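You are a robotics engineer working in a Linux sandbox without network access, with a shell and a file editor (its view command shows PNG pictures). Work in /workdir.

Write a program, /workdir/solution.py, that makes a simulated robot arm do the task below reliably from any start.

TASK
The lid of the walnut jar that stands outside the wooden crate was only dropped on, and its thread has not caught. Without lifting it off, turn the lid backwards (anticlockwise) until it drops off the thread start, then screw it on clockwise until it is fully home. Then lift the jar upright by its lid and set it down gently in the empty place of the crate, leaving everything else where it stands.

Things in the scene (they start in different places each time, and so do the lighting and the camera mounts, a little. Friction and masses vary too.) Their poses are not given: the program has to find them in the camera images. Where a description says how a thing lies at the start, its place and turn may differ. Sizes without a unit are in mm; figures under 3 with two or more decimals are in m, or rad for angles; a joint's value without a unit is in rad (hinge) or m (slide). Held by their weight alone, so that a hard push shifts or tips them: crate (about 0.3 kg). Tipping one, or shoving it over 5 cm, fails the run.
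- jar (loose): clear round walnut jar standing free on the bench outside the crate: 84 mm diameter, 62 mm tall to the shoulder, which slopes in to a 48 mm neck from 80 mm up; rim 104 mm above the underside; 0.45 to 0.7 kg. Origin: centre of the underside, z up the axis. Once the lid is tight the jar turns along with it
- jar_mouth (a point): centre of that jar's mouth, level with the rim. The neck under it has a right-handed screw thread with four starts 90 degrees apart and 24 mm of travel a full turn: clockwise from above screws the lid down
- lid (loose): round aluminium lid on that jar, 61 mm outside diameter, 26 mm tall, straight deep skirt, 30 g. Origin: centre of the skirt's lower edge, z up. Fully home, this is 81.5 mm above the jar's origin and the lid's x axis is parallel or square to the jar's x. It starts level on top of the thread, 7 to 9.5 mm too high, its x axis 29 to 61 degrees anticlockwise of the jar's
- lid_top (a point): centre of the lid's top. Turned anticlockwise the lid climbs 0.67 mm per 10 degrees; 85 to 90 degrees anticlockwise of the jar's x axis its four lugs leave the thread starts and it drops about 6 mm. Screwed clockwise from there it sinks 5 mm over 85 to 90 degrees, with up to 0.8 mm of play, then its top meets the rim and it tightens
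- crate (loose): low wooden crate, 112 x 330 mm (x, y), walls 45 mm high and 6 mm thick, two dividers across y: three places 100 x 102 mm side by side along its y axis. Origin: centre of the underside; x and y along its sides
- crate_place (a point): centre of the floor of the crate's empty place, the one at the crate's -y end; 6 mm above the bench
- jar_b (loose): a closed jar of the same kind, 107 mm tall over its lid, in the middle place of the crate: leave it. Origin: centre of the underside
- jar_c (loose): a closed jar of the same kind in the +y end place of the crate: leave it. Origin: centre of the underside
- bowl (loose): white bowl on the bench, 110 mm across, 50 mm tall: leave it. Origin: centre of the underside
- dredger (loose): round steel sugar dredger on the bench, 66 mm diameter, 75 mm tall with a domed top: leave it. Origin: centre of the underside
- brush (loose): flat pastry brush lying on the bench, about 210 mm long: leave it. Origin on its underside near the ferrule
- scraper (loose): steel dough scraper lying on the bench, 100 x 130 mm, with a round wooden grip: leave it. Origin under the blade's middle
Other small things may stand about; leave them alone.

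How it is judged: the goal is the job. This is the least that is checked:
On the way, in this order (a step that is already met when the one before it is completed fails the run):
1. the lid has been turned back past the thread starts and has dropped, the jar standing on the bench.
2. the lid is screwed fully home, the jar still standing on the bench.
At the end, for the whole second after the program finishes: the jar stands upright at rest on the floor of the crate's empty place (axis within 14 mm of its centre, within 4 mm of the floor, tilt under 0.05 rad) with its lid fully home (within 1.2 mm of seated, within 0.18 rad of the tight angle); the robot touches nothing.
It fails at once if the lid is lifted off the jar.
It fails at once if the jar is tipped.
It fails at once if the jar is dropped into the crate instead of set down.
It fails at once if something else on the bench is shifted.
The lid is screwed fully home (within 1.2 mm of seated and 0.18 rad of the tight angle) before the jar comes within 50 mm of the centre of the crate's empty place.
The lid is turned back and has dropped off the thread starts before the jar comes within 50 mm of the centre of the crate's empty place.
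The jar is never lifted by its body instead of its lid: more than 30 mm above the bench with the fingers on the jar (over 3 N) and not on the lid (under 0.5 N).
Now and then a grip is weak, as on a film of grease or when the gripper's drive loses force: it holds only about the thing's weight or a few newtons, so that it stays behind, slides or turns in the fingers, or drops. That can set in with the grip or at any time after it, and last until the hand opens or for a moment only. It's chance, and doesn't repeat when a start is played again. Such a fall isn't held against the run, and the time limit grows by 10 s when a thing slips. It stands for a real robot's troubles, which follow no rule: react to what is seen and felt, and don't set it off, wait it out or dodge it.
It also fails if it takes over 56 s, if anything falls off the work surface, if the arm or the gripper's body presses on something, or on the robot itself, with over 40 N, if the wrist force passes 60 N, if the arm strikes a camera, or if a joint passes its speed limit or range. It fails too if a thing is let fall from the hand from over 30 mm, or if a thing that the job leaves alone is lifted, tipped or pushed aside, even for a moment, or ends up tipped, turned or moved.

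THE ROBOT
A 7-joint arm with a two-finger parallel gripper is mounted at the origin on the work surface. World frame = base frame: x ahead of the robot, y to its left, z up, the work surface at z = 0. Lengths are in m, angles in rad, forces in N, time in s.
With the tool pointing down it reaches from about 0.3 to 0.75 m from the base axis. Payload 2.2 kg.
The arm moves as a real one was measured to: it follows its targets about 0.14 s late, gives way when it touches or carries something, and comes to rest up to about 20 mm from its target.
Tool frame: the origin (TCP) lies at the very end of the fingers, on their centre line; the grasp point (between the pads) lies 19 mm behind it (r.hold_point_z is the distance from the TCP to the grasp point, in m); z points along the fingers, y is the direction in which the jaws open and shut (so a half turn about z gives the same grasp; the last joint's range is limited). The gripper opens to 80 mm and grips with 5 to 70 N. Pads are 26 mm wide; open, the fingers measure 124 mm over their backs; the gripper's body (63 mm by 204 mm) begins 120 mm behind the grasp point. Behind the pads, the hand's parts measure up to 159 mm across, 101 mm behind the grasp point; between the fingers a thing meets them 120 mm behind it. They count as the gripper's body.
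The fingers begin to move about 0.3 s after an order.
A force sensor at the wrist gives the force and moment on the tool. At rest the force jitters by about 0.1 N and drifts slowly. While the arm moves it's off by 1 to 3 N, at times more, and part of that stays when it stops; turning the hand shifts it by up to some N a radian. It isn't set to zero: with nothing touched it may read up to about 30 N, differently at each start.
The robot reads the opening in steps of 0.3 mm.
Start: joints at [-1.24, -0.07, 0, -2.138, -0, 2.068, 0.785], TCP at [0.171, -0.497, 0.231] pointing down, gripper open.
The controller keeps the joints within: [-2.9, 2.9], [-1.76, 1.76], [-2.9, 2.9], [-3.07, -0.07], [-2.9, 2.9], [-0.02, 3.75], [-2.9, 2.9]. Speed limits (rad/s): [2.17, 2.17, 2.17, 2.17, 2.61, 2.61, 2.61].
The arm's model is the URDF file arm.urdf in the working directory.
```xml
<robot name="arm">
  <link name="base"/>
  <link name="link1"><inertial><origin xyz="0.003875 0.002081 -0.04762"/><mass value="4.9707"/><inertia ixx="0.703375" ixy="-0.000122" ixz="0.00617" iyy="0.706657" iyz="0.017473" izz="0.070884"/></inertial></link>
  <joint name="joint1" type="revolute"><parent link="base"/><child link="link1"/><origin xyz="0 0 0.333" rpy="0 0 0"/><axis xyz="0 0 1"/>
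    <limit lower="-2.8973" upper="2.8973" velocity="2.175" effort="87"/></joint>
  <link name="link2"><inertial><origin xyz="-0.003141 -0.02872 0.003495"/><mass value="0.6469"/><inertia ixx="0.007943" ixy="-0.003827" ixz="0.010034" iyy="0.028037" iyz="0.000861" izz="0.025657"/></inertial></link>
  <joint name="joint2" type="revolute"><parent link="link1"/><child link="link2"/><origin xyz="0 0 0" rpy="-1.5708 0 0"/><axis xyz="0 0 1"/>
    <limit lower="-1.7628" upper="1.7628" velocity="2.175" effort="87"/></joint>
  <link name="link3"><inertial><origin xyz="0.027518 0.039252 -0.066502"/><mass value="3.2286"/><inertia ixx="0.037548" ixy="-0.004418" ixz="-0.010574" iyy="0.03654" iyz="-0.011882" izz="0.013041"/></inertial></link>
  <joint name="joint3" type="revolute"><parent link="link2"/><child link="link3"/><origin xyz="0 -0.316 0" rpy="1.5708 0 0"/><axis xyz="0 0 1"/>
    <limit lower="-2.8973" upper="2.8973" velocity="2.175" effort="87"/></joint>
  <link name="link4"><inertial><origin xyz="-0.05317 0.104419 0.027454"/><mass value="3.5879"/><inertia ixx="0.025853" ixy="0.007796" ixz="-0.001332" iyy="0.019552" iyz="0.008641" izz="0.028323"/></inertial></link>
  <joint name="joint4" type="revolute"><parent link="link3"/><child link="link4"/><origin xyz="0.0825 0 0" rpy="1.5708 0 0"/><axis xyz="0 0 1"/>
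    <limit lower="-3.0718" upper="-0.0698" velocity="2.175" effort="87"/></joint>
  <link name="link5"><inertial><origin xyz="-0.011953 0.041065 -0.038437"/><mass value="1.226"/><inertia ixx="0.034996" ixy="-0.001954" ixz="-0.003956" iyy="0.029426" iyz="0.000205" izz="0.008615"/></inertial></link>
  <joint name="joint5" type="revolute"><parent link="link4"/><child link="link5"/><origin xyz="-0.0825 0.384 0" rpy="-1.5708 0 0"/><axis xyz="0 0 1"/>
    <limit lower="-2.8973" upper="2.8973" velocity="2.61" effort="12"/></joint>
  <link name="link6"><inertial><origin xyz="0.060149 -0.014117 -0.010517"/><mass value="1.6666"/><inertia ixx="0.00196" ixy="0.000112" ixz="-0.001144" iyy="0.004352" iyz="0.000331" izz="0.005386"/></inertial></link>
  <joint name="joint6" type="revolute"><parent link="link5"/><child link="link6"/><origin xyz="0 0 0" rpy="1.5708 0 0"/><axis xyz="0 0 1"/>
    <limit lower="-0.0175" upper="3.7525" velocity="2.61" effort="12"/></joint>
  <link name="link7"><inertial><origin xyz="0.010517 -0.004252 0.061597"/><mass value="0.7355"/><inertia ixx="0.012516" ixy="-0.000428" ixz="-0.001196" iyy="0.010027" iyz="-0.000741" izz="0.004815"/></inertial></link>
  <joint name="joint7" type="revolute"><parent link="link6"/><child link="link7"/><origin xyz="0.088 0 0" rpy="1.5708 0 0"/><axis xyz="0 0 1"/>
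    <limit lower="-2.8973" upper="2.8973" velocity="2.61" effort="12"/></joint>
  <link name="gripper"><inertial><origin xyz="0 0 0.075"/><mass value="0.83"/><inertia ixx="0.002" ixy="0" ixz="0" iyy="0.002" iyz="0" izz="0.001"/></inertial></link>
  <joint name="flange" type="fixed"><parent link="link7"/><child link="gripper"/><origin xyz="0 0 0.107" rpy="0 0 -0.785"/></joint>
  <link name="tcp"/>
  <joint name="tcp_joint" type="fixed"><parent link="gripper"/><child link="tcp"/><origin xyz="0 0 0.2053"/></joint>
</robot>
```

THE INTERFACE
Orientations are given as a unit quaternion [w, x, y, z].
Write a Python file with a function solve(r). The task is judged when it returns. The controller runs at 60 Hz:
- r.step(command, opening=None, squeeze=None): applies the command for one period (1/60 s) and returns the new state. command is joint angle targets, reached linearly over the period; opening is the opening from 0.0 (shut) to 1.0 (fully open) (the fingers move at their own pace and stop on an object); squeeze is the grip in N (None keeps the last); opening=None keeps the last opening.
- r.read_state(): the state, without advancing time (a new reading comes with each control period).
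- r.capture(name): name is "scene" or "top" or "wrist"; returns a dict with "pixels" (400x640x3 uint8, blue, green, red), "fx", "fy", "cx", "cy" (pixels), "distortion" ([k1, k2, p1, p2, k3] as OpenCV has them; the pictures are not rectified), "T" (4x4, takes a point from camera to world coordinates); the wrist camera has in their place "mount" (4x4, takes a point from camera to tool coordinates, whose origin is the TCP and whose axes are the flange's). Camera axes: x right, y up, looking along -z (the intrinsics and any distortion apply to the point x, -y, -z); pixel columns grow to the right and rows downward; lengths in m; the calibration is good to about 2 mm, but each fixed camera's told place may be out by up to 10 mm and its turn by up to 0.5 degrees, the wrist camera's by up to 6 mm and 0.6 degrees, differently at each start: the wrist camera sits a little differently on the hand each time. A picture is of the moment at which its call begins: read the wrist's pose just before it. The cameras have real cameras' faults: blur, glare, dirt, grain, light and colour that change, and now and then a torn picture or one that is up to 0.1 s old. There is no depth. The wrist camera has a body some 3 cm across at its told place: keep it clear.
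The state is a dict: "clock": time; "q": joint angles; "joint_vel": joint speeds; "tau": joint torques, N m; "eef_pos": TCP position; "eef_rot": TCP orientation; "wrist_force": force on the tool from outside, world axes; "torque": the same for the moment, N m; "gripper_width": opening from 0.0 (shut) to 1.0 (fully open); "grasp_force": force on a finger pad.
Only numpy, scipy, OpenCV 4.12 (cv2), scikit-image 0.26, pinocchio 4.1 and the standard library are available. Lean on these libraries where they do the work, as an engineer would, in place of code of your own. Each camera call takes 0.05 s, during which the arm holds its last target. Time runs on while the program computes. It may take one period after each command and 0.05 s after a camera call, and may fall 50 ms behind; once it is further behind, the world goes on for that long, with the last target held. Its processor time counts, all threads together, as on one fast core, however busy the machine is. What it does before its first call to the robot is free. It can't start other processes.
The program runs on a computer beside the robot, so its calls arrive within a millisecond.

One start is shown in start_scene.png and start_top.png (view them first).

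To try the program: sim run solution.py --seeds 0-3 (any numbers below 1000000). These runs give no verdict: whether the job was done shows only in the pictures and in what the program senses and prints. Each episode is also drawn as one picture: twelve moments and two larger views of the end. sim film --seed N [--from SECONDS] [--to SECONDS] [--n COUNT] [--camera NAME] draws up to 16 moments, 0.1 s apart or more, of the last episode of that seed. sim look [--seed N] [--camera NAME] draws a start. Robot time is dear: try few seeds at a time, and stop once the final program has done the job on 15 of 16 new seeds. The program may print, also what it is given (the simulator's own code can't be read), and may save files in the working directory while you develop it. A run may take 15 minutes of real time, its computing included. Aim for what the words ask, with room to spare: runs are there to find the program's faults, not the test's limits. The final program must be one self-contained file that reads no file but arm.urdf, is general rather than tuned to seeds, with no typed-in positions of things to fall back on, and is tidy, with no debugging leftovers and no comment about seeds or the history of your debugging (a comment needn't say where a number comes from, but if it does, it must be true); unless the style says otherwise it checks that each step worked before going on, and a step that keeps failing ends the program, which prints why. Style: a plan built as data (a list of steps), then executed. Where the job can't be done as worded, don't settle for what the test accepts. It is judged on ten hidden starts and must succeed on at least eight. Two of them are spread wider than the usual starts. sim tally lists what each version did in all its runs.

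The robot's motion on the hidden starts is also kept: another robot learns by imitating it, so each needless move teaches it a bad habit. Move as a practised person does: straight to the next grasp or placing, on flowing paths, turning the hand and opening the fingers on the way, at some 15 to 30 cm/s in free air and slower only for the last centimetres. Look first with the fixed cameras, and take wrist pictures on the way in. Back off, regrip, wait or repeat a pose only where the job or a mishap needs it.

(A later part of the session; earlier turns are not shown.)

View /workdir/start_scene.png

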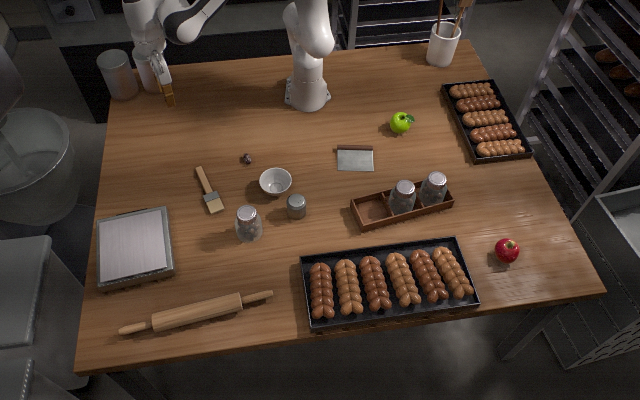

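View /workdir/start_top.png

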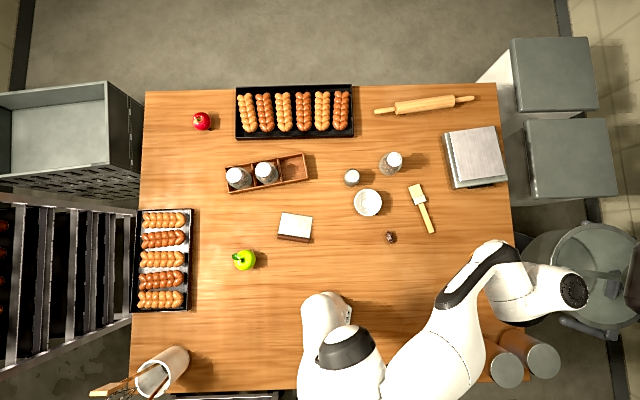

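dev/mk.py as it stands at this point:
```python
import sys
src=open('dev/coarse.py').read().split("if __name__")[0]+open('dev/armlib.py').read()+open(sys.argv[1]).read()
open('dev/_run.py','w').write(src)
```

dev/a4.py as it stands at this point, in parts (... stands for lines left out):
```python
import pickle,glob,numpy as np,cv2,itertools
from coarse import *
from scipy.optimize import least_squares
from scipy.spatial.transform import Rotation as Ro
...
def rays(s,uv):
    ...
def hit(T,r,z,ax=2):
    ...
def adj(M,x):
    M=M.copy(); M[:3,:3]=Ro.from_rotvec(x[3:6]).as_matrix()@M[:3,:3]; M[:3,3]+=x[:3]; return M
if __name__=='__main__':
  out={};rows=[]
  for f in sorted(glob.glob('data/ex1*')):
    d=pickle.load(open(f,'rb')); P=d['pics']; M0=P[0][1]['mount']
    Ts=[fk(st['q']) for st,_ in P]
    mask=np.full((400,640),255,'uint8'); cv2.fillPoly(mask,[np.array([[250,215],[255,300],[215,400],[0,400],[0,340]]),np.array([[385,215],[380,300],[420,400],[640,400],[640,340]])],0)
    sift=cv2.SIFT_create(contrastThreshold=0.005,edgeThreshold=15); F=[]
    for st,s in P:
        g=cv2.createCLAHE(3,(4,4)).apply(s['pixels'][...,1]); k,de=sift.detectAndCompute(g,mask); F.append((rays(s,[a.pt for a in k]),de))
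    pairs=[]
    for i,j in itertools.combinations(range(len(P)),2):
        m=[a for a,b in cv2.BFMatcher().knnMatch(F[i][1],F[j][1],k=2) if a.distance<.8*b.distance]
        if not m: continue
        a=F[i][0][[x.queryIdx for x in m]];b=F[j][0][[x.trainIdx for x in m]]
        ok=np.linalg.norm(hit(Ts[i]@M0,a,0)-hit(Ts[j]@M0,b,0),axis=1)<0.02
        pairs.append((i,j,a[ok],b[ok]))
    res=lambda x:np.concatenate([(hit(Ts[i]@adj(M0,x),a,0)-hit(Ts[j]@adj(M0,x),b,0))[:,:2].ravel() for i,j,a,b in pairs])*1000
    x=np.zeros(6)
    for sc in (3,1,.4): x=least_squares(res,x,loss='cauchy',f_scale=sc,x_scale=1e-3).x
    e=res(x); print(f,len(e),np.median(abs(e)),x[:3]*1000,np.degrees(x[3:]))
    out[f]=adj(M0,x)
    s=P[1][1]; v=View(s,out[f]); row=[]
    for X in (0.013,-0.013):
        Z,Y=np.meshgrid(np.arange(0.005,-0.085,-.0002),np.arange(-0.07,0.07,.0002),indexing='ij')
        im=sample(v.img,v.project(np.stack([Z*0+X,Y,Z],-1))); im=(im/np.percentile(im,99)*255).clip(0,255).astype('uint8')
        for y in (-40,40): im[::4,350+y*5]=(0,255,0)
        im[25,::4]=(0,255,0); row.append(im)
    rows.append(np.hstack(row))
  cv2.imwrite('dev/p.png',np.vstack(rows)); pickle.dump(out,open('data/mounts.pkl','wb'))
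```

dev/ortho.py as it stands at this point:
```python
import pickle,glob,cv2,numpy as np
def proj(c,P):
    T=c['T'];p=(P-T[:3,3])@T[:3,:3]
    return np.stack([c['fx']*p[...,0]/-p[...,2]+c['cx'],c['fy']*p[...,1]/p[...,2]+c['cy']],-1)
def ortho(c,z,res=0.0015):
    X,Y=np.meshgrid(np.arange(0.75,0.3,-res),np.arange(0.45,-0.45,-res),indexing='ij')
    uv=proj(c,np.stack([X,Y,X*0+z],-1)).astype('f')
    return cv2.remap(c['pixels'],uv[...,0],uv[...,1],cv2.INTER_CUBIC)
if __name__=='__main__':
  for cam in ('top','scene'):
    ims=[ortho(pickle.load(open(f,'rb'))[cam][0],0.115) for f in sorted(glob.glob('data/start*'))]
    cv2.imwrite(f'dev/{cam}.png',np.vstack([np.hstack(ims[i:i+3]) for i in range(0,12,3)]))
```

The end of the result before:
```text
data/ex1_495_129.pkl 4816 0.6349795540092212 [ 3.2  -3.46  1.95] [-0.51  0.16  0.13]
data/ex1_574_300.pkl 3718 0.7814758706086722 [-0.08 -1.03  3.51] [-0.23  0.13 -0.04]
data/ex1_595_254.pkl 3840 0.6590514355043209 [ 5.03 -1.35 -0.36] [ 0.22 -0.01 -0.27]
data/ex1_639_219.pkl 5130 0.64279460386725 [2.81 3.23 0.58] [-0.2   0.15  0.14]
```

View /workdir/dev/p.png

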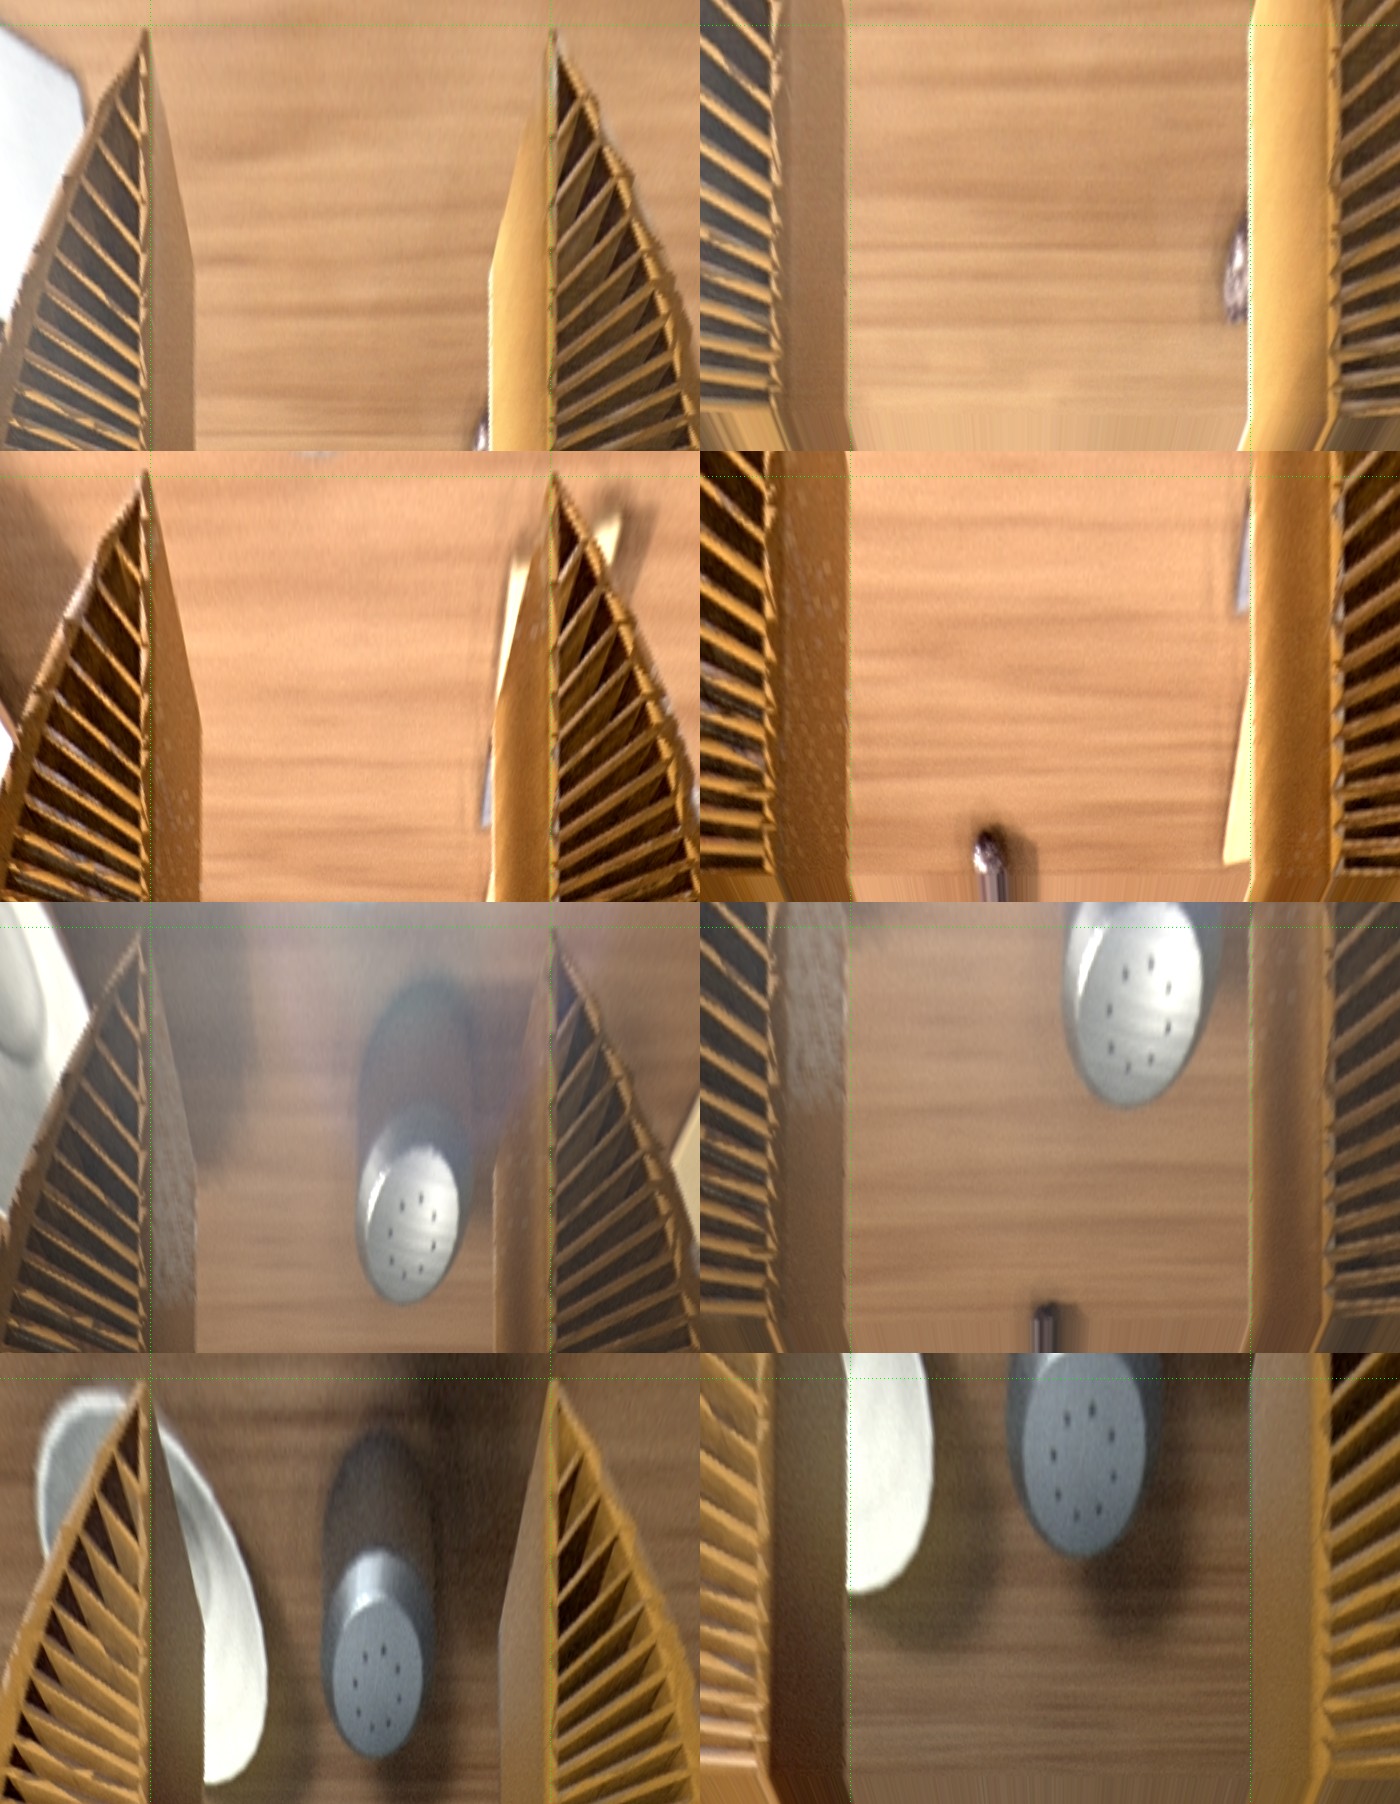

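```bash
cd /workdir; cat > dev/vis.py <<'E'
from dataclasses import dataclass

import cv2
import numpy as np
import pinocchio as pin
from scipy import ndimage

cv2.setNumThreads(1)

# ---------------------------------------------------------------- the things (m)
LID_RADIUS = 0.0305
LID_HOME = 0.1075                  # height of the lid's top when it is screwed home
LID_LOOSE = LID_HOME + 0.0083      # and, give or take 1.3 mm, when it lies on the thread
THREAD_LEAD = 0.024 / (2 * np.pi)  # per rad
JAR_PROFILE = np.array([(0.0, 0.040), (0.062, 0.042), (0.114, LID_RADIUS)])  # (height, radius)
PLACE_PITCH = 0.108
CRATE_FLOOR, CRATE_RIM = 0.006, 0.045


# ---------------------------------------------------------------- pictures
def sample(image, uv):
    """Bilinear look-up of an image at an array of pixel positions."""
    flat = uv.reshape(-1, uv.shape[-2], 2).astype(np.float32)
    values = cv2.remap(image, flat, None, cv2.INTER_LINEAR, borderMode=cv2.BORDER_REPLICATE)
    return values.reshape(uv.shape[:-1] + image.shape[2:])


def at_height(xy, z):
    return np.concatenate([xy, np.full(xy.shape[:-1] + (1,), z, xy.dtype)], -1)


def circle(count):
    angle = np.linspace(0, 2 * np.pi, count, endpoint=False)
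    return np.stack([np.cos(angle), np.sin(angle)], -1)


def lattice(*axes):
    """All combinations of the values on the axes, one per row."""
    return np.stack(np.meshgrid(*axes, indexing="ij"), -1).reshape(-1, len(axes))


def span(half, step):
    return np.arange(-round(half / step), round(half / step) + 1) * step


def segments(lines, spacing):
    """Edge model of straight lines: points along them, and beside each a point further along."""
    points, ahead = [], []
    for a, b in np.asarray(lines, float):
        length = np.linalg.norm(b - a)
        count = max(round(length / spacing), 1)
        points.append(a + (b - a) * ((np.arange(count) + 0.5) / count)[:, None])
        ahead.append(points[-1] + (b - a) / length * 1e-3)
    return np.stack([np.concatenate(points), np.concatenate(ahead)])


class View:
    """A picture and the pose of the camera that took it."""

    def __init__(self, shot, pose):
        self.pose = pose
        self.focal = np.array([shot["fx"], shot["fy"]])
        self.centre = np.array([shot["cx"], shot["cy"]])
        self.distortion = np.asarray(shot["distortion"], float)
        self.image = cv2.GaussianBlur(shot["pixels"].astype(np.float32), (0, 0), 0.8)
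        self.log_image = cv2.log(self.image + 0.1 * self.image[::8, ::8].mean() + 3)

    def project(self, points):
        p = (points - self.pose[:3, 3]) @ self.pose[:3, :3]
        x, y = -p[..., 0] / p[..., 2], p[..., 1] / p[..., 2]
        if self.distortion.any():
            k1, k2, p1, p2, k3 = self.distortion
            r2 = np.minimum(x * x + y * y, 1.2)
            k = 1 + r2 * (k1 + r2 * (k2 + r2 * k3))
            x, y = (x * k + 2 * p1 * x * y + p2 * (r2 + 2 * x * x),
                    y * k + 2 * p2 * x * y + p1 * (r2 + 2 * y * y))
        return np.stack([x, y], -1) * self.focal + self.centre

    def edges(self, model):
        """Pixel positions and unit normals of an edge model's points."""
        uv, ahead = np.moveaxis(self.project(model), -3, 0)
        along = ahead - uv
        along /= np.linalg.norm(along, axis=-1, keepdims=True)
        return uv, np.stack([-along[..., 1], along[..., 0]], -1)

    def shows(self, uv):
        return ((uv > 3) & (uv < np.array(self.image.shape[1::-1]) - 4)).all(-1)

    def step_across(self, uv, normal, reach):
        """Change of log colour from one side of an edge to the other."""
        return sample(self.log_image, uv + reach * normal) - sample(self.log_image, uv - reach * normal)


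def any_edge(step):
    return np.sqrt(np.einsum("...i,...i", step, step) / 3)


def metal_edge(step):
    """Bright grey inside, wood or glass outside: brighter, and above all bluer, going in."""
    return np.maximum(0.4 * step[..., 2] - step[..., 0], 0)


def saturate(strength):
    return strength / (strength + 0.12)


@dataclass
class Fit:
    x: np.ndarray       # the fitted parameters
    support: float      # share of the visible model points that lie on an edge
    sigma: np.ndarray   # standard deviation of each parameter


def search_edges(view, model, guesses, strength, reach, visible=True):
    """The guess (one per row) whose edges show best in the picture, and its score."""
    uv, normal = view.edges(model(guesses))
    seen = view.shows(uv) & visible
    score = (saturate(strength(view.step_across(uv, normal, reach))) * seen).sum(-1)
    score /= np.maximum(seen.sum(-1), 20)
    return guesses[score.argmax()], score.max()


def fit_edges(view, model, x, prior, strength, windows, visible=True, mean=None):
    """Robust least squares: pull a model's points onto the strongest edge within each window (px)."""
    x, prior = np.array(x, float), np.asarray(prior, float)
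    mean = x.copy() if mean is None else mean
    nudges = np.vstack([np.zeros(len(x)), np.diag(prior) * 0.01])
    for window in windows:
        uv, normal = view.edges(model(x + nudges))
        slope = np.einsum("kni,ni->nk", uv[1:] - uv[0], normal[0]) / 0.01
        uv, normal = uv[0], normal[0]
        offsets = span(window + 0.25, 0.25)
        profile = strength(view.step_across(uv[:, None] + offsets[:, None] * normal[:, None],
                                            normal[:, None], 0.9))
        peak = profile.argmax(1)
        seen = view.shows(uv) & visible
        found = saturate(profile.max(1)) * seen * (peak > 0) * (peak < len(offsets) - 1)
        move = np.zeros(len(x))
        for _ in range(4):
            miss = offsets[peak] - slope @ move
            weight = found / (1 + (miss / (0.3 * window)) ** 2)
            information = slope.T @ (weight[:, None] * slope) + np.eye(len(x))
            move = np.linalg.solve(information, slope.T @ (weight * offsets[peak]) + (mean - x) / prior)
        x += move * prior
    support = ((found > 0.2) & (np.abs(miss) < 1)).sum() / max(seen.sum(), 20)
    return Fit(x, support, np.sqrt(np.diag(np.linalg.inv(information))) * prior)


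# ---------------------------------------------------------------- edge models
def finger_outline():
    """Outline of the open fingers as the wrist camera sees it, in tool coordinates."""
    back = [(13, 41.6, -0.5), (13, 49.8, -13), (13, 55.6, -27), (13, 62.2, -44), (13, 67.8, -60)]
    pad = [(13, 40.3, 0), (-13, 40.3, 0), (-13, 40.1, -70)]
    lines = np.array([pair for chain in (back, pad) for pair in zip(chain, chain[1:])]) * 1e-3
    return segments(np.concatenate([lines, lines * (1, -1, 1)]), 0.0015)


def crate_outline(places):
    """Inner and outer edges of the rim, about the centre of the empty place, for so many places."""
    far = places * PLACE_PITCH - 0.051
    lines = [((x, -0.057), (x, far)) for x in (-0.056, 0.056)] + [((-0.056, -0.057), (0.056, -0.057))]
    for y in PLACE_PITCH * np.arange(places):
        lines += [((x, y - 0.051), (x, y + 0.051)) for x in (-0.05, 0.05)]
        lines += [((-0.05, y + dy), (0.05, y + dy)) for dy in (-0.051, 0.051, 0.057)]
    return segments(at_height(np.array(lines), CRATE_RIM), 0.004 * places)


FINGERS = finger_outline()
LID_EDGE = np.stack([at_height(0.0297 * circle(64), 0.0),
                     at_height(0.0297 * circle(64) + 1e-3 * np.roll(circle(64), -16, 0), 0.0)])
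EMPTY_PLACE, WHOLE_CRATE = crate_outline(1), crate_outline(3)


def lid_model(x):
    """x: centre of the lid's top."""
    return LID_EDGE + x[:, None, None]


def crate_model(outline):
    def model(x):
        """x: centre of the empty place and the crate's yaw."""
        px, py, yaw = x.T[..., None, None]
        u, v = outline[..., 0], outline[..., 1]
        cos, sin = np.cos(yaw), np.sin(yaw)
        return at_height(np.stack([px + cos * u - sin * v, py + sin * u + cos * v], -1), CRATE_RIM)
    return model


def calibrate_mount(shot):
    """The wrist camera's true pose on the hand, from where it sees the open fingers."""
    told = shot["mount"]
    view, lens = View(shot, told), told[:3, 3]

    def model(x):
        """x: shift and small turn of the hand about the lens."""
        return FINGERS + x[:, None, None, :3] + np.cross(x[:, None, None, 3:], FINGERS - lens)

    shifts = span(0.009, 0.0015)
    x, _ = search_edges(view, model, lattice(shifts, shifts, span(0.006, 0.003), [0], [0], [0]), any_edge, 2.5)
    fit = fit_edges(view, model, x, [0.003] * 3 + [0.005] * 3, any_edge, (6, 4, 3, 2, 2), mean=np.zeros(6))
    back = pin.exp3(-fit.x[3:])
    mount = np.eye(4)
    mount[:3, :3], mount[:3, 3] = back @ told[:3, :3], lens - back @ fit.x[:3]
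    return mount, fit.support


def fit_lid(view, guess, half_width, height_prior):
    """Centre of a lid's top, looked for within half_width of the guess."""
    step = half_width / 10
    around = guess + lattice(span(half_width, step), span(half_width, step), [0])
    x, _ = search_edges(view, lid_model, around, metal_edge, 2.5)
    return fit_edges(view, lid_model, x, (0.01, 0.01, height_prior), metal_edge, (4, 3, 2, 2))
E
cat > dev/a5.py <<'E'
from vis import *
import pickle,glob,time
exec(open('dev/armlib.py').read())
from a4 import Ro
np.set_printoptions(precision=2,suppress=True,linewidth=170)
truth=pickle.load(open('data/mounts.pkl','rb'))
for f in sorted(glob.glob('data/ex1*')):
    d=pickle.load(open(f,'rb')); print(f); Mt=truth[f]
    for st,s in d['pics']:
        t=time.process_time(); M,sup=calibrate_mount(s); t=time.process_time()-t
        E=M@np.linalg.inv(Mt)
        print('  sup %.2f t %.3f'%(sup,t),'err at lid',((E@[0,0,-.02,1])[:3]-[0,0,-.02])*1000,'at crate',((E@[0,0,.12,1])[:3]-[0,0,.12])*1000,np.degrees(pin.log3(E[:3,:3].copy())),end='')
        if np.linalg.norm(st['eef_pos'][:2]-d['j'])<.02:
            for MM in (Mt,M):
                t=time.process_time();F=fit_lid(View(s,fk(st['q'])@MM),np.r_[d['j'],LID_LOOSE],0.03,0.003);t=time.process_time()-t
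                print(F.x*1000,'%.2f'%F.support,end='')
            print(' %.3f'%t,end='')
        print()
for f in sorted(glob.glob('data/start*')):
    d=pickle.load(open(f,'rb'))
    for s in d['wrist']:
        M,sup=calibrate_mount(s); print('%.2f'%sup,(M-s['mount'])[:3,3]*1000,np.degrees(pin.log3(M[:3,:3]@s['mount'][:3,:3].T)),end='')
    print()
E
python3 dev/a5.py
```

```text
data/ex1_495_129.pkl
  sup 0.72 t 0.204 err at lid [0.48 0.27 3.23] at crate [ 0.67 -1.25  3.22] [ 0.62  0.08 -0.83][ 494.17 -132.34  114.81] 0.89[ 495.38 -130.98  112.96] 0.83 0.011
  sup 0.71 t 0.078 err at lid [0.26 0.32 3.67] at crate [ 0.87 -0.74  3.67] [ 0.43  0.25 -0.69][ 494.16 -132.54  114.87] 0.83[ 495.61 -131.54  112.7 ] 0.80 0.013
  sup 0.73 t 0.062 err at lid [-0.95  0.54  5.88] at crate [0.07 0.3  5.88] [0.1  0.42 0.29][ 493.59 -133.03  113.76] 0.83[ 496.39 -132.27  113.96] 0.66 0.008
  sup 0.74 t 0.058 err at lid [-1.07  0.6   6.69] at crate [-0.29  0.27  6.68] [0.14 0.32 0.37][ 493.42 -133.19  113.57] 0.70[ 496.18 -132.57  112.88] 0.67 0.010
  sup 0.80 t 0.060 err at lid [-0.51  0.88  0.97] at crate [0.18 0.07 0.97] [0.33 0.28 0.25][ 493.78 -134.57  112.75] 0.83[ 494.34 -134.9   111.79] 0.81 0.008
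  sup 0.79 t 0.059 err at lid [0.58 0.6  0.84] at crate [ 1.59 -0.06  0.83] [ 0.27  0.41 -0.07][ 494.01 -132.41  113.64] 0.86[ 494.33 -133.27  112.61] 0.81 0.009
  sup 0.63 t 0.059 err at lid [1.07 0.31 2.35] at crate [ 1.06 -2.28  2.32] [ 1.06 -0.   -0.58]
  sup 0.71 t 0.062 err at lid [-0.09  0.64  0.8 ] at crate [ 0.08 -0.51  0.79] [0.47 0.07 0.03]
  sup 0.63 t 0.058 err at lid [ 1.54  1.07 -0.49] at crate [ 0.82 -0.64 -0.51] [ 0.7  -0.29 -0.48]
data/ex1_574_300.pkl
  sup 0.68 t 0.061 err at lid [ 1.23  0.52 -0.37] at crate [ 0.98 -1.19 -0.38] [ 0.7  -0.1  -0.49][ 573.44 -290.86  112.48] 0.83[ 574.36 -289.59  113.04] 0.77 0.008
  sup 0.69 t 0.059 err at lid [ 1.26  0.52 -0.49] at crate [ 0.98 -1.19 -0.5 ] [ 0.7  -0.11 -0.52][ 573.46 -290.78  112.41] 0.81[ 574.38 -289.5   113.06] 0.80 0.008
  sup 0.61 t 0.058 err at lid [-0.23  0.21  3.96] at crate [-0.1  -0.68  3.96] [ 0.36  0.05 -0.11][ 572.93 -291.32  111.64] 0.84[ 572.9  -290.93  108.58] 0.81 0.009
  sup 0.60 t 0.060 err at lid [-0.5  -0.02  5.2 ] at crate [-0.42 -0.97  5.2 ] [ 0.39  0.03 -0.2 ][ 572.79 -291.47  111.52] 0.83[ 572.49 -291.15  107.  ] 0.78 0.009
  sup 0.59 t 0.059 err at lid [-0.3   0.17  8.84] at crate [-0.79 -0.07  8.84] [ 0.1  -0.2   0.04][ 573.66 -292.95  110.88] 0.91[ 576.18 -289.7   113.12] 0.38 0.008
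  sup 0.79 t 0.057 err at lid [ 0.23  0.36 -0.52] at crate [ 1.5  -0.01 -0.53] [0.15 0.52 0.08][ 573.2  -290.21  111.5 ] 0.91[ 573.43 -290.8   111.77] 0.92 0.008
  sup 0.69 t 0.057 err at lid [0.09 0.31 0.43] at crate [ 0.78 -0.46  0.42] [0.31 0.28 0.19]
  sup 0.63 t 0.058 err at lid [-0.04  0.35 -0.34] at crate [ 0.62 -0.25 -0.34] [0.25 0.27 0.26]
  sup 0.61 t 0.058 err at lid [-0.84 -0.34  3.65] at crate [-0.03 -1.04  3.65] [0.29 0.33 0.02]
data/ex1_595_254.pkl
  sup 0.64 t 0.142 err at lid [-1.55  0.47  6.29] at crate [-0.63  0.34  6.28] [0.05 0.37 0.14][ 590.29 -257.29  110.93] 0.91[ 590.69 -257.59  109.13] 0.56 0.008
  sup 0.67 t 0.064 err at lid [-1.58  0.5   6.67] at crate [-0.65  0.33  6.66] [0.07 0.38 0.19][ 590.44 -257.25  111.26] 0.81[ 591.56 -257.54  109.2 ] 0.56 0.012
  sup 0.65 t 0.089 err at lid [-0.49  1.25  5.28] at crate [0.26 1.67 5.28] [-0.17  0.3   0.21][ 589.97 -257.79  111.  ] 0.91[ 591.   -258.89  107.54] 0.73 0.017
  sup 0.73 t 0.087 err at lid [-0.62  1.16  2.32] at crate [0.25 1.23 2.32] [-0.03  0.36  0.01][ 589.68 -258.06  110.98] 0.92[ 589.76 -259.26  108.66] 0.91 0.011
  sup 0.87 t 0.083 err at lid [-1.12  0.81  3.11] at crate [-0.04  0.83  3.11] [-0.01  0.44  0.34][ 590.61 -259.45  110.76] 0.86[ 591.36 -260.21  107.61] 0.89 0.016
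  sup 0.78 t 0.087 err at lid [ 0.08  0.84 -0.35] at crate [ 1.42  0.62 -0.35] [0.09 0.55 0.21][ 590.58 -256.75  110.87] 0.95[ 590.25 -257.54  110.75] 0.94 0.016
  sup 0.70 t 0.082 err at lid [-0.84  0.77  2.24] at crate [0.08 0.72 2.24] [0.02 0.38 0.14]
  sup 0.70 t 0.088 err at lid [-1.84  0.62  7.54] at crate [-0.91  0.54  7.54] [0.04 0.38 0.19]
  sup 0.57 t 0.092 err at lid [-0.72  0.88  2.67] at crate [-0.08  1.03  2.67] [-0.06  0.26  0.38]
data/ex1_639_219.pkl
  sup 0.58 t 0.089 err at lid [1.14 0.86 0.36] at crate [ 0.88 -0.62  0.35] [ 0.6  -0.1  -0.49][ 648.27 -230.71  113.65] 0.75[ 649.22 -230.01  113.02] 0.80 0.012
  sup 0.62 t 0.080 err at lid [1.18 0.91 0.54] at crate [ 1.1  -0.7   0.53] [ 0.66 -0.03 -0.46][ 648.33 -230.68  114.11] 0.77[ 649.33 -229.76  112.94] 0.78 0.012
  sup 0.73 t 0.078 err at lid [-0.43  0.19  0.55] at crate [0.25 0.71 0.54] [-0.21  0.28  0.06][ 647.51 -231.    112.03] 0.86[ 647.73 -231.48  111.71] 0.86 0.013
  sup 0.54 t 0.078 err at lid [1.57 0.68 1.26] at crate [ 1.23 -0.42  1.25] [ 0.45 -0.14 -0.03][ 647.26 -231.11  111.73] 0.91[ 648.9  -230.93  110.75] 0.84 0.012
  sup 0.71 t 0.077 err at lid [-0.59 -0.39  3.48] at crate [-0.09 -0.99  3.48] [ 0.25  0.2  -0.64][ 648.29 -231.94  111.49] 0.73[ 647.68 -232.16  108.18] 0.69 0.013
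  sup 0.86 t 0.077 err at lid [-0.47  0.7   0.37] at crate [0.71 0.16 0.36] [ 0.22  0.48 -0.06][ 647.83 -230.13  111.97] 0.78[ 647.44 -230.41  111.71] 0.80 0.012
  sup 0.88 t 0.078 err at lid [-0.67  0.67  1.09] at crate [0.46 0.14 1.09] [ 0.21  0.47 -0.03]
  sup 0.78 t 0.079 err at lid [-0.89  0.64  1.55] at crate [-0.01  0.44  1.54] [ 0.08  0.36 -0.07]
  sup 0.73 t 0.080 err at lid [-1.02  0.64  1.12] at crate [-0.33  0.45  1.12] [ 0.08  0.28 -0.1 ]
0.64 [2.1 3.2 3.9] [-0.09  0.39 -0.39]0.66 [2.15 3.04 3.92] [-0.14  0.38 -0.41]
0.80 [ 3.8  -0.07 -1.28] [ 0.33  0.48 -0.15]0.80 [ 3.8  -0.09 -1.56] [ 0.31  0.49 -0.14]
0.65 [ 0.11 -1.47  5.37] [-0.02  0.24 -0.7 ]0.65 [-0.36 -1.31  3.96] [-0.09  0.37 -0.54]
0.81 [ 2.71 -2.3   1.69] [-0.32  0.53  0.13]0.79 [ 2.82 -2.57  2.08] [-0.33  0.5  -0.  ]
0.91 [-4.99 -0.86 -3.15] [ 0.23  0.53 -0.16]0.93 [-5.08 -0.87 -2.85] [ 0.24  0.56 -0.19]
0.65 [-0.61 -0.47  3.01] [ 0.58 -0.15 -0.82]0.65 [-0.65 -0.49  2.78] [ 0.53 -0.13 -0.77]
0.73 [-0.36 -2.19  5.4 ] [-0.11  0.23  0.09]0.74 [-0.26 -2.08  5.23] [-0.07  0.19  0.08]
0.76 [-0.29  1.49  0.67] [ 0.03  0.54 -0.01]0.76 [-0.3   1.43  0.63] [ 0.02  0.55 -0.02]
0.77 [1.13 2.51 1.29] [ 0.24  0.43 -0.23]0.80 [1.17 2.53 1.26] [ 0.26  0.41 -0.24]
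0.90 [-1.52 -2.74  5.07] [ 0.27  0.34 -0.26]0.90 [-1.48 -2.7   5.08] [ 0.27  0.33 -0.24]
0.71 [ 3.51  2.47 -2.53] [-0.27  0.33 -0.35]0.64 [ 3.65  1.89 -1.53] [-0.26  0.31 -0.66]
0.81 [ 4.11 -0.37 -2.52] [0.46 0.53 0.05]0.80 [ 4.15 -0.33 -2.5 ] [0.46 0.52 0.08]
```

```bash
cd /workdir; cat > dev/a6.py <<'E'
from vis import *
import pickle,glob,time
from a4 import adj
from scipy.optimize import least_squares
np.set_printoptions(precision=2,suppress=True,linewidth=170)
truth=pickle.load(open('data/mounts.pkl','rb'))
# photometric alignment of every picture's finger faces to a common template
R=.00025
Z,Y=np.meshgrid(np.arange(0.004,-0.095,-R),np.arange(-0.085,0.085+1e-6,R),indexing='ij')
P=np.stack([Z*0+.013,Y,Z],-1)
face=(abs(Y)>.0398)&(abs(Y)<.0415-Z*.46)&(Z<0)&(Z>-.088)
items=[]
for f,M in truth.items():
    d=pickle.load(open(f,'rb'))
    for i in (0,3,4,5,7): items.append([d['pics'][i][1],M,True])
for f in sorted(glob.glob('data/start*')):
    s=pickle.load(open(f,'rb'))['wrist'][0]; items.append([s,calibrate_mount(s)[0],False])
def hp(v,sg):
    l=v.log_image[...,2]; h=cv2.GaussianBlur(l,(0,0),sg)-cv2.GaussianBlur(l,(0,0),5); return h/(np.sqrt(cv2.GaussianBlur(h*h,(0,0),10))+.02)
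Pm=P[face][::5]; Pm=Pm[:len(Pm)//50*50].reshape(-1,50,3)
def tm(its,sg): return np.mean([sample(hp(View(s,M),sg),View(s,M).project(Pm)) for s,M,_ in its],0)
T0=[it[1].copy() for it in items]
for rnd,sg in enumerate((2,1,.5,.5)):
    T=tm(items[:20] if rnd<2 else items,sg)
    for it in items:
        v=View(it[0],it[1]); h=hp(v,sg); M=it[1]
        def res(x):
            v.pose=adj(M,(x-10)*1e-3); return (sample(h,v.project(Pm))-T).ravel()
        best=min((least_squares(res,np.full(6,10.)+[0,0,dz,0,0,0],diff_step=.02,loss='soft_l1',max_nfev=15) for dz in ((0,-3,-6) if rnd==0 and not it[2] else (0,))),key=lambda r:r.cost)
        it[1]=adj(M,(best.x-10)*1e-3)
for it,M in zip(items,T0):
    E=it[1]@np.linalg.inv(M); print(((E@[0,0,-.02,1])[:3]-[0,0,-.02])*1000,np.degrees(pin.log3(E[:3,:3].copy())),(it[1]-it[0]['mount'])[:3,3]*1000,np.degrees(pin.log3(it[1][:3,:3]@it[0]['mount'][:3,:3].T)))
pickle.dump(items,open('data/aligned.pkl','wb'))
m=np.mean([(lambda v:sample(v.image/v.image[300:,:200].mean(),v.project(P)))(View(s,M)) for s,M,_ in items],0)
m=(m/np.percentile(m,99.5)*255).clip(0,255).astype('uint8')
m=cv2.resize(m,None,fx=2.5,fy=2.5,interpolation=cv2.INTER_CUBIC)
cv2.imwrite('dev/p.png',m)
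E
python3 dev/a6.py
```

View /workdir/dev/p.png

```text
[-0.08 -0.1  -0.37] [ 0.62 -0.68  0.33] [ 5.08 -1.31  2.55] [ 0.1  -0.52  0.45]
[ 0.22  0.09 -0.57] [ 0.49 -0.59  0.23] [ 5.11 -1.64  2.21] [-0.03 -0.43  0.36]
[ 0.52  0.15 -0.35] [ 0.28 -0.27  0.14] [ 4.51 -2.32  1.98] [-0.24 -0.11  0.26]
[-0.24 -0.24 -0.37] [ 0.52 -0.67  0.35] [ 4.9  -1.71  2.54] [ 0.01 -0.51  0.47]
[ 0.03 -0.08 -0.42] [ 0.45 -0.57  0.23] [ 4.87 -1.91  2.34] [-0.06 -0.41  0.35]
[-0.46 -0.34 -1.  ] [ 0.7  -0.58  0.31] [1.1  1.02 3.32] [ 0.47 -0.45  0.27]
[ 0.08  0.1  -1.5 ] [ 0.58 -0.62  0.19] [1.76 0.98 2.88] [ 0.36 -0.49  0.15]
[ 0.06 -0.39 -1.1 ] [ 0.38 -0.34  0.2 ] [ 0.95 -0.08  2.88] [ 0.15 -0.21  0.16]
[-0.44 -0.61 -1.23] [ 0.91 -0.62  0.47] [1.24 1.59 3.15] [ 0.69 -0.49  0.43]
[-0.35 -0.32 -1.13] [ 0.65 -0.52  0.27] [1.05 0.87 3.1 ] [ 0.43 -0.39  0.23]
[-0.25  0.1  -0.42] [ 0.54 -0.62  0.31] [6.57 0.79 0.14] [ 0.76 -0.63  0.04]
[ 0.3   0.44 -0.68] [ 0.47 -0.5   0.23] [ 6.77  0.79 -0.3 ] [ 0.69 -0.51 -0.04]
[ 0.33 -0.04 -0.44] [ 0.31 -0.27  0.17] [ 6.14 -0.25 -0.41] [ 0.53 -0.28 -0.1 ]
[-0.27 -0.04 -0.35] [ 0.32 -0.46  0.19] [ 6.08 -0.18 -0.03] [ 0.54 -0.47 -0.08]
[-0.21  0.1  -0.45] [ 0.56 -0.62  0.27] [6.6  0.78 0.1 ] [ 0.78 -0.62  0.01]
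[0.02 0.31 0.04] [ 0.43 -0.54  0.22] [4.36 5.11 1.43] [ 0.24 -0.39  0.36]
[ 0.09 -0.02  0.35] [ 0.15 -0.23  0.11] [3.56 3.8  1.27] [-0.05 -0.08  0.26]
[ 0.44 -1.33 -0.38] [ 1.09 -0.56  0.64] [4.82 5.96 1.1 ] [ 0.89 -0.41  0.78]
[ 0.16  0.38 -0.25] [ 0.47 -0.52  0.21] [4.45 5.26 1.12] [ 0.27 -0.37  0.35]
[ 0.07 -0.01  0.27] [ 0.25 -0.37  0.19] [3.93 4.22 1.4 ] [ 0.05 -0.22  0.33]
[-0.4  -0.56 -3.4 ] [ 0.57 -0.79  0.89] [3.86 5.54 1.68] [ 0.48 -0.4   0.49]
[-0.57 -1.11  0.05] [ 1.   -0.92  0.52] [5.88 2.5  0.16] [ 1.33 -0.44  0.37]
[-1.02 -0.54 -3.12] [ 1.27 -0.71  1.42] [1.06 3.54 3.26] [ 1.25 -0.46  0.72]
[-0.74 -0.95 -0.52] [ 0.88 -0.92  0.66] [4.61 0.24 2.49] [ 0.56 -0.39  0.79]
[-0.56 -1.02 -0.01] [ 1.1  -0.97  0.36] [-2.72  1.84 -1.86] [ 1.33 -0.43  0.21]
[  2.7    1.81 -12.16] [ 0.84 -2.02  0.99] [ 7.76  5.12 -6.23] [ 1.43 -2.16  0.18]
[ 0.09 -0.48 -1.31] [ 0.52 -0.63  0.28] [ 1.5  -0.82  4.96] [ 0.41 -0.4   0.37]
[-0.86 -0.75  0.17] [ 0.96 -0.74  0.74] [0.95 4.56 1.92] [ 0.99 -0.2   0.74]
[-0.67 -1.08 -0.37] [ 1.08 -0.84  0.55] [2.82 5.29 2.19] [ 1.32 -0.41  0.33]
[ 0.6  -0.2  -3.92] [ 1.   -1.2   0.95] [2.46 1.19 2.81] [ 1.27 -0.86  0.69]
[-0.93 -0.78 -0.67] [ 1.02 -0.86  0.96] [ 5.02  6.1  -1.87] [ 0.75 -0.53  0.61]
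[-0.67 -1.08 -0.13] [ 1.06 -0.93  0.53] [ 6.16  2.43 -1.24] [ 1.52 -0.4   0.59]
```

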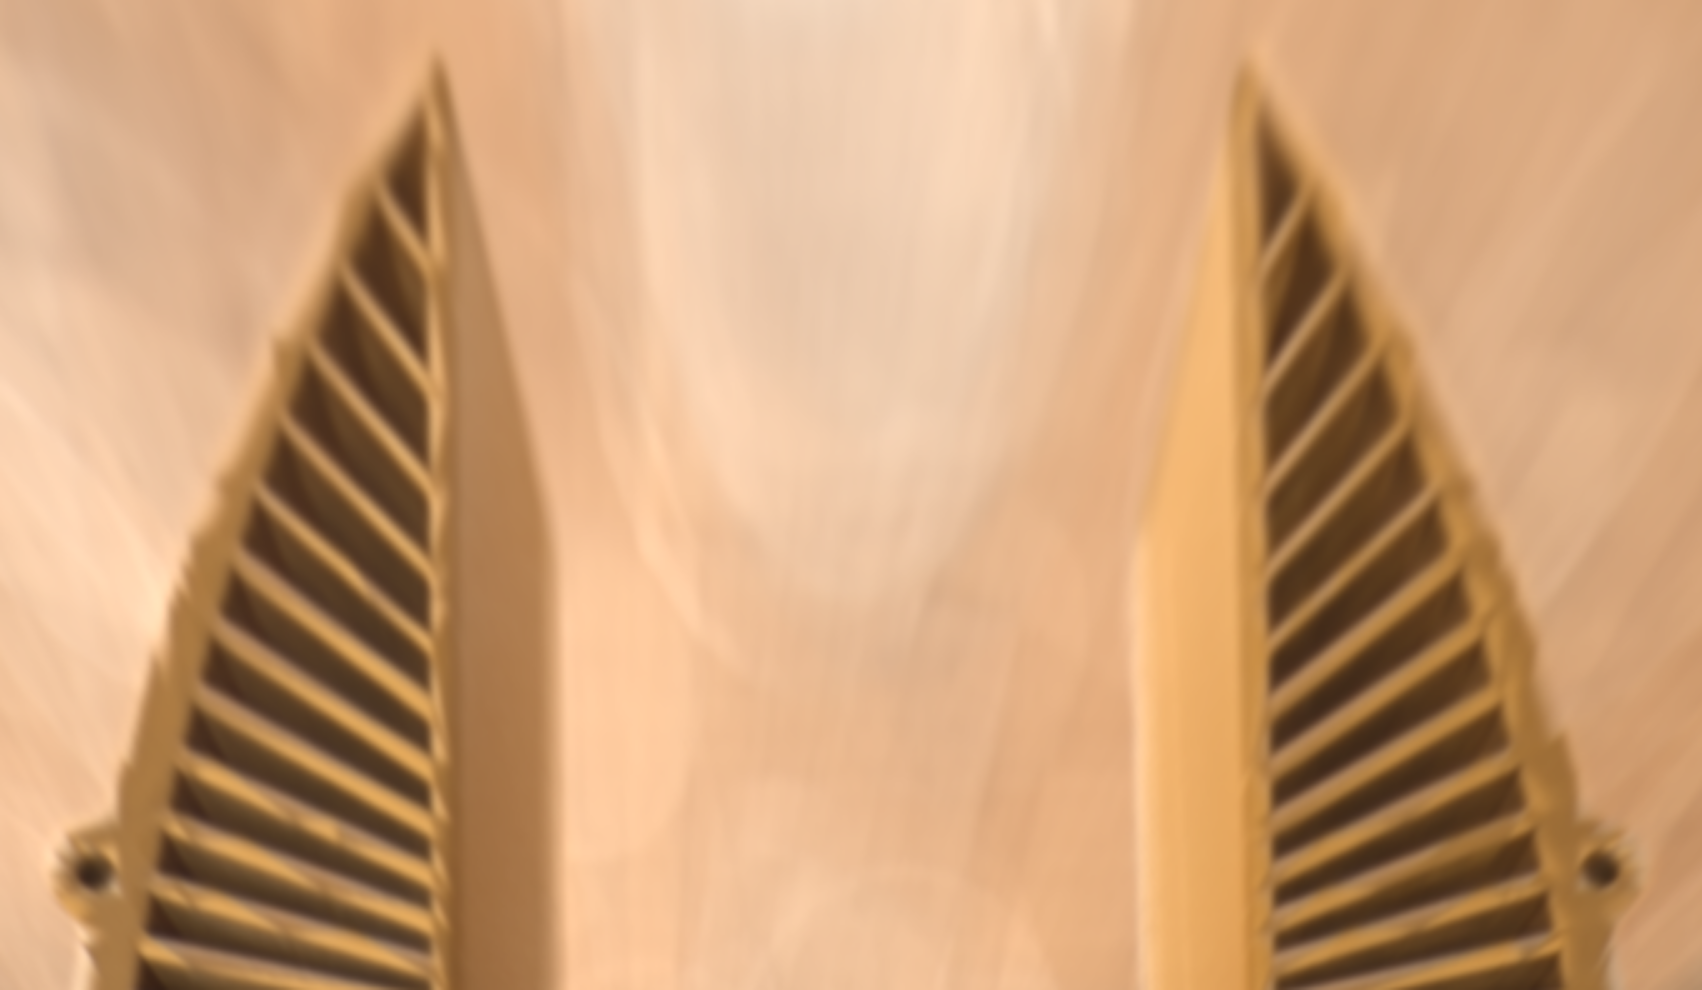

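```bash
cd /workdir; python3 - <<'E'
s=open('dev/vis.py').read()
a=s.index('    def step_across'); b=s.index('def saturate')
s=s[:a]+'''    def beside(self, uv, normal, reach):
        """Log colour at a distance (px) to one side of an edge."""
        return sample(self.log_image, uv + reach * normal)


def any_edge(view, uv, normal, reach):
    step = view.beside(uv, normal, reach) - view.beside(uv, normal, -reach)
    return np.sqrt(np.einsum("...i,...i", step, step) / 3)


def metal_edge(view, uv, normal, reach):
    """Grey metal on the normal's side, wood or glass on the other: brighter, and above all bluer."""
    step = view.beside(uv, normal, reach) - view.beside(uv, normal, -reach)
    return np.maximum(step[..., 0] - 0.4 * step[..., 2], 0)


def bright_line(view, uv, normal, reach):
    left, middle, right = (view.beside(uv, normal, k * (reach + 1.5))[..., 2] for k in (-1, 0, 1))
    return np.maximum(middle - (left + right) / 2, 0)


'''+s[b:]
s=s.replace("saturate(strength(view.step_across(uv, normal, reach)))","saturate(strength(view, uv, normal, reach))")
s=s.replace('''strength(view.step_across(uv[:, None] + offsets[:, None] * normal[:, None],
                                            normal[:, None], 0.9))''','''strength(view, uv[:, None] + offsets[:, None] * normal[:, None], normal[:, None], 0.9)''')
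a=s.index('def finger_outline'); b=s.index('def crate_outline')
s=s[:a]+'''# The ribs on the side of an open finger that faces the wrist camera, in tool coordinates (mm):
# y and z of a rib's outer end, and z where it meets the pad.
RIBS = [(47.3, -15.0, -23.5), (50.6, -22.8, -35.2), (53.7, -30.7, -45.6), (56.3, -37.8, -53.7),
        (59.1, -45.0, -60.3), (61.3, -52.0, -67.0), (63.3, -58.8, -73.1), (65.2, -65.2, -78.6),
        (66.9, -71.8, -83.5), (68.5, -78.3, -88.5), (69.7, -84.4, -93.2)]


def finger_ribs():
    lines = np.array([((13, y, z), (13, 42.1, z_pad)) for y, z, z_pad in RIBS]) * 1e-3
    return segments(np.concatenate([lines, lines * (1, -1, 1)]), 0.003)


'''+s[b:]
s=s.replace('finger_outline()','finger_ribs()').replace('0.0297','0.0302')
s=s.replace('''    shifts = span(0.009, 0.0015)
    x, _ = search_edges(view, model, lattice(shifts, shifts, span(0.006, 0.003), [0], [0], [0]), any_edge, 2.5)
    fit = fit_edges(view, model, x, [0.003] * 3 + [0.005] * 3, any_edge, (6, 4, 3, 2, 2), mean=np.zeros(6))
''','''    shifts = lattice(span(0.008, 0.001), span(0.008, 0.002), span(0.006, 0.002), [0], [0], [0])
    x, _ = search_edges(view, model, shifts, bright_line, 1.5)
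    fit = fit_edges(view, model, x, [0.003] * 3 + [0.004] * 3, bright_line, (3, 3, 2, 2), mean=np.zeros(6))
''')
open('dev/vis.py','w').write(s)
E
cat > dev/a7.py <<'E'
import vis
from vis import *
import pickle,glob,time
np.set_printoptions(precision=2,suppress=True,linewidth=170)
truth=pickle.load(open('data/mounts.pkl','rb'))
items=[]
for f,M in truth.items():
    d=pickle.load(open(f,'rb'))
    for i in (0,3,4,5,7): items.append([d['pics'][i][1],M])
R=np.array(vis.RIBS)
for rnd in range(3):
    # per-rib z offsets that best fit all pictures under the independently calibrated mounts
    Ms=[M for s,M in items]
    V=[View(s,M) for (s,_),M in zip(items,Ms)]
    for k in range(len(R)):
        G=lattice(span(2,.1),span(2,.1)); sc=0
        u=np.linspace(.1,.9,12)
        Y=(R[k,0]+(42.1-R[k,0])*u)[None]+0*G[:,:1]; Z=(R[k,1]+G[:,:1])*(1-u)+(R[k,2]+G[:,1:])*u
        P=np.stack([Y*0+13,Y,Z],-1)*1e-3; P=np.stack([P,P+(P[:,1:2]-P[:,:1])*.1],1); P=np.concatenate([P,P*[1,-1,1]],2)
        for v in V:
            uv,n=v.edges(P); sc=sc+saturate(bright_line(v,uv,n,.9)).sum(1)
        R[k,1:]+=G[sc.argmax()]
print([tuple(float(round(x,1)) for x in r) for r in R])
vis.RIBS=R; vis.FINGERS=finger_ribs()
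for s,Mt in items:
    t=time.process_time(); M,sup=calibrate_mount(s); t=time.process_time()-t
    E=M@np.linalg.inv(Mt)
    print('  sup %.2f t %.3f'%(sup,t),'err at lid',((E@[0,0,-.02,1])[:3]-[0,0,-.02])*1000,'at crate',((E@[0,0,.12,1])[:3]-[0,0,.12])*1000,np.degrees(pin.log3(E[:3,:3].copy())))
for f in sorted(glob.glob('data/start*')):
    d=pickle.load(open(f,'rb'))
    for s in d['wrist']:
        M,sup=calibrate_mount(s); print('%.2f'%sup,(M-s['mount'])[:3,3]*1000,np.degrees(pin.log3(M[:3,:3]@s['mount'][:3,:3].T)),end='')
    print()
E
python3 dev/a7.py
```

```text
[(47.3, -13.8, -21.3), (50.6, -22.2, -33.7), (53.7, -30.0, -43.9), (56.3, -37.7, -52.6), (59.1, -44.5, -60.2), (61.3, -51.5, -66.9), (63.3, -58.5, -73.2), (65.2, -65.1, -78.7), (66.9, -71.7, -83.6), (68.5, -77.7, -88.2), (69.7, -83.9, -92.9)]
  sup 0.77 t 0.075 err at lid [-2.44  0.78  3.17] at crate [-3.12 -0.12  3.16] [ 0.36 -0.28  0.04]
  sup 0.66 t 0.073 err at lid [-1.39  1.04  1.92] at crate [-1.89 -0.19  1.91] [ 0.5  -0.2  -0.13]
  sup 0.90 t 0.070 err at lid [ 1.97  0.55 -2.16] at crate [ 2.24 -0.56 -2.16] [0.45 0.11 0.05]
  sup 0.67 t 0.075 err at lid [-2.1   0.69  2.68] at crate [-2.75 -0.42  2.67] [ 0.45 -0.27  0.03]
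  sup 0.77 t 0.070 err at lid [-2.41  0.75  3.16] at crate [-3.11 -0.14  3.15] [ 0.36 -0.29  0.07]
  sup 0.78 t 0.060 err at lid [ 0.2  -0.31 -1.37] at crate [-0.22 -0.32 -1.37] [ 0.   -0.17  0.59]
  sup 0.70 t 0.060 err at lid [ 2.19  0.35 -3.92] at crate [ 2.31 -0.24 -3.93] [0.24 0.05 0.04]
  sup 0.73 t 0.060 err at lid [-0.22  0.14 -0.66] at crate [-0.81 -0.37 -0.66] [ 0.21 -0.24  0.  ]
  sup 0.78 t 0.053 err at lid [-1.39  0.13  0.78] at crate [-2.26 -0.4   0.78] [ 0.22 -0.35 -0.02]
  sup 0.77 t 0.050 err at lid [ 0.14 -0.32 -1.28] at crate [-0.27 -0.33 -1.28] [ 0.   -0.17  0.57]
  sup 0.69 t 0.049 err at lid [-2.88  0.5   3.59] at crate [-2.86  0.92  3.58] [-0.17  0.01  0.17]
  sup 0.64 t 0.049 err at lid [-1.36  0.55  1.81] at crate [-0.99  1.04  1.81] [-0.2   0.15  0.26]
  sup 0.82 t 0.049 err at lid [-1.92  0.38  2.51] at crate [-1.79  0.72  2.51] [-0.14  0.05  0.09]
  sup 0.70 t 0.049 err at lid [-2.75  0.42  3.43] at crate [-2.82  0.66  3.43] [-0.1  -0.03  0.08]
  sup 0.76 t 0.053 err at lid [-3.17  0.66  3.94] at crate [-3.23  0.94  3.94] [-0.11 -0.02  0.04]
  sup 0.71 t 0.051 err at lid [-0.77  0.72  1.34] at crate [-0.98  0.46  1.34] [ 0.11 -0.09 -0.08]
  sup 0.78 t 0.050 err at lid [-0.81  0.49  1.46] at crate [-1.07  0.42  1.46] [ 0.03 -0.11 -0.05]
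  sup 0.54 t 0.050 err at lid [ 1.1   0.24 -1.12] at crate [ 1.22  0.23 -1.12] [ 0.01  0.05 -0.03]
  sup 0.62 t 0.049 err at lid [0.14 1.15 0.19] at crate [0.16 0.54 0.19] [ 0.25  0.01 -0.45]
  sup 0.80 t 0.049 err at lid [-0.87  0.52  1.52] at crate [-1.18  0.48  1.52] [ 0.02 -0.12 -0.05]
0.77 [0.71 3.8  4.85] [-0.14 -0.15  0.09]0.80 [0.69 3.73 4.91] [-0.16 -0.15  0.1 ]
0.72 [ 1.76 -1.08  4.08] [ 0.14 -0.1  -0.2 ]0.71 [ 1.94 -1.12  3.72] [ 0.13 -0.07 -0.21]
0.79 [-1.11 -0.55  5.67] [-0.09 -0.25  0.04]0.81 [-1.21 -0.52  5.86] [-0.08 -0.26  0.04]
0.77 [ 1.51 -1.5   5.58] [-0.08 -0.14  0.13]0.73 [ 1.57 -1.53  5.5 ] [-0.1  -0.13  0.15]
0.81 [-4.89 -1.83  0.99] [ 0.09 -0.3  -0.2 ]0.78 [-5.12 -1.86  1.26] [ 0.08 -0.28 -0.23]
0.76 [-2.4   0.13 -1.05] [-0.07 -0.12  0.15]0.76 [-2.46  0.13 -0.9 ] [-0.07 -0.14  0.17]
0.66 [ 2.91 -1.8   1.  ] [0.02 0.18 0.14]0.68 [ 2.86 -1.71  1.07] [0.03 0.17 0.1 ]
0.79 [ 2.49  1.43 -2.06] [-0.06  0.28  0.13]0.76 [ 2.47  1.28 -2.05] [-0.08  0.28  0.11]
0.77 [0.59 1.5  4.2 ] [ 0.06 -0.14 -0.15]0.76 [0.66 1.47 4.08] [ 0.06 -0.13 -0.14]
0.73 [-1.59 -2.36  6.04] [ 0.04 -0.3  -0.03]0.75 [-1.64 -2.29  6.15] [ 0.06 -0.32 -0.04]
0.71 [0.41 3.37 2.57] [-0.11 -0.12  0.07]0.72 [0.41 3.29 2.61] [-0.13 -0.12  0.1 ]
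0.75 [ 1.74 -1.69  3.2 ] [ 0.17 -0.06 -0.19]0.77 [ 1.73 -1.76  3.22] [ 0.15 -0.07 -0.18]
```

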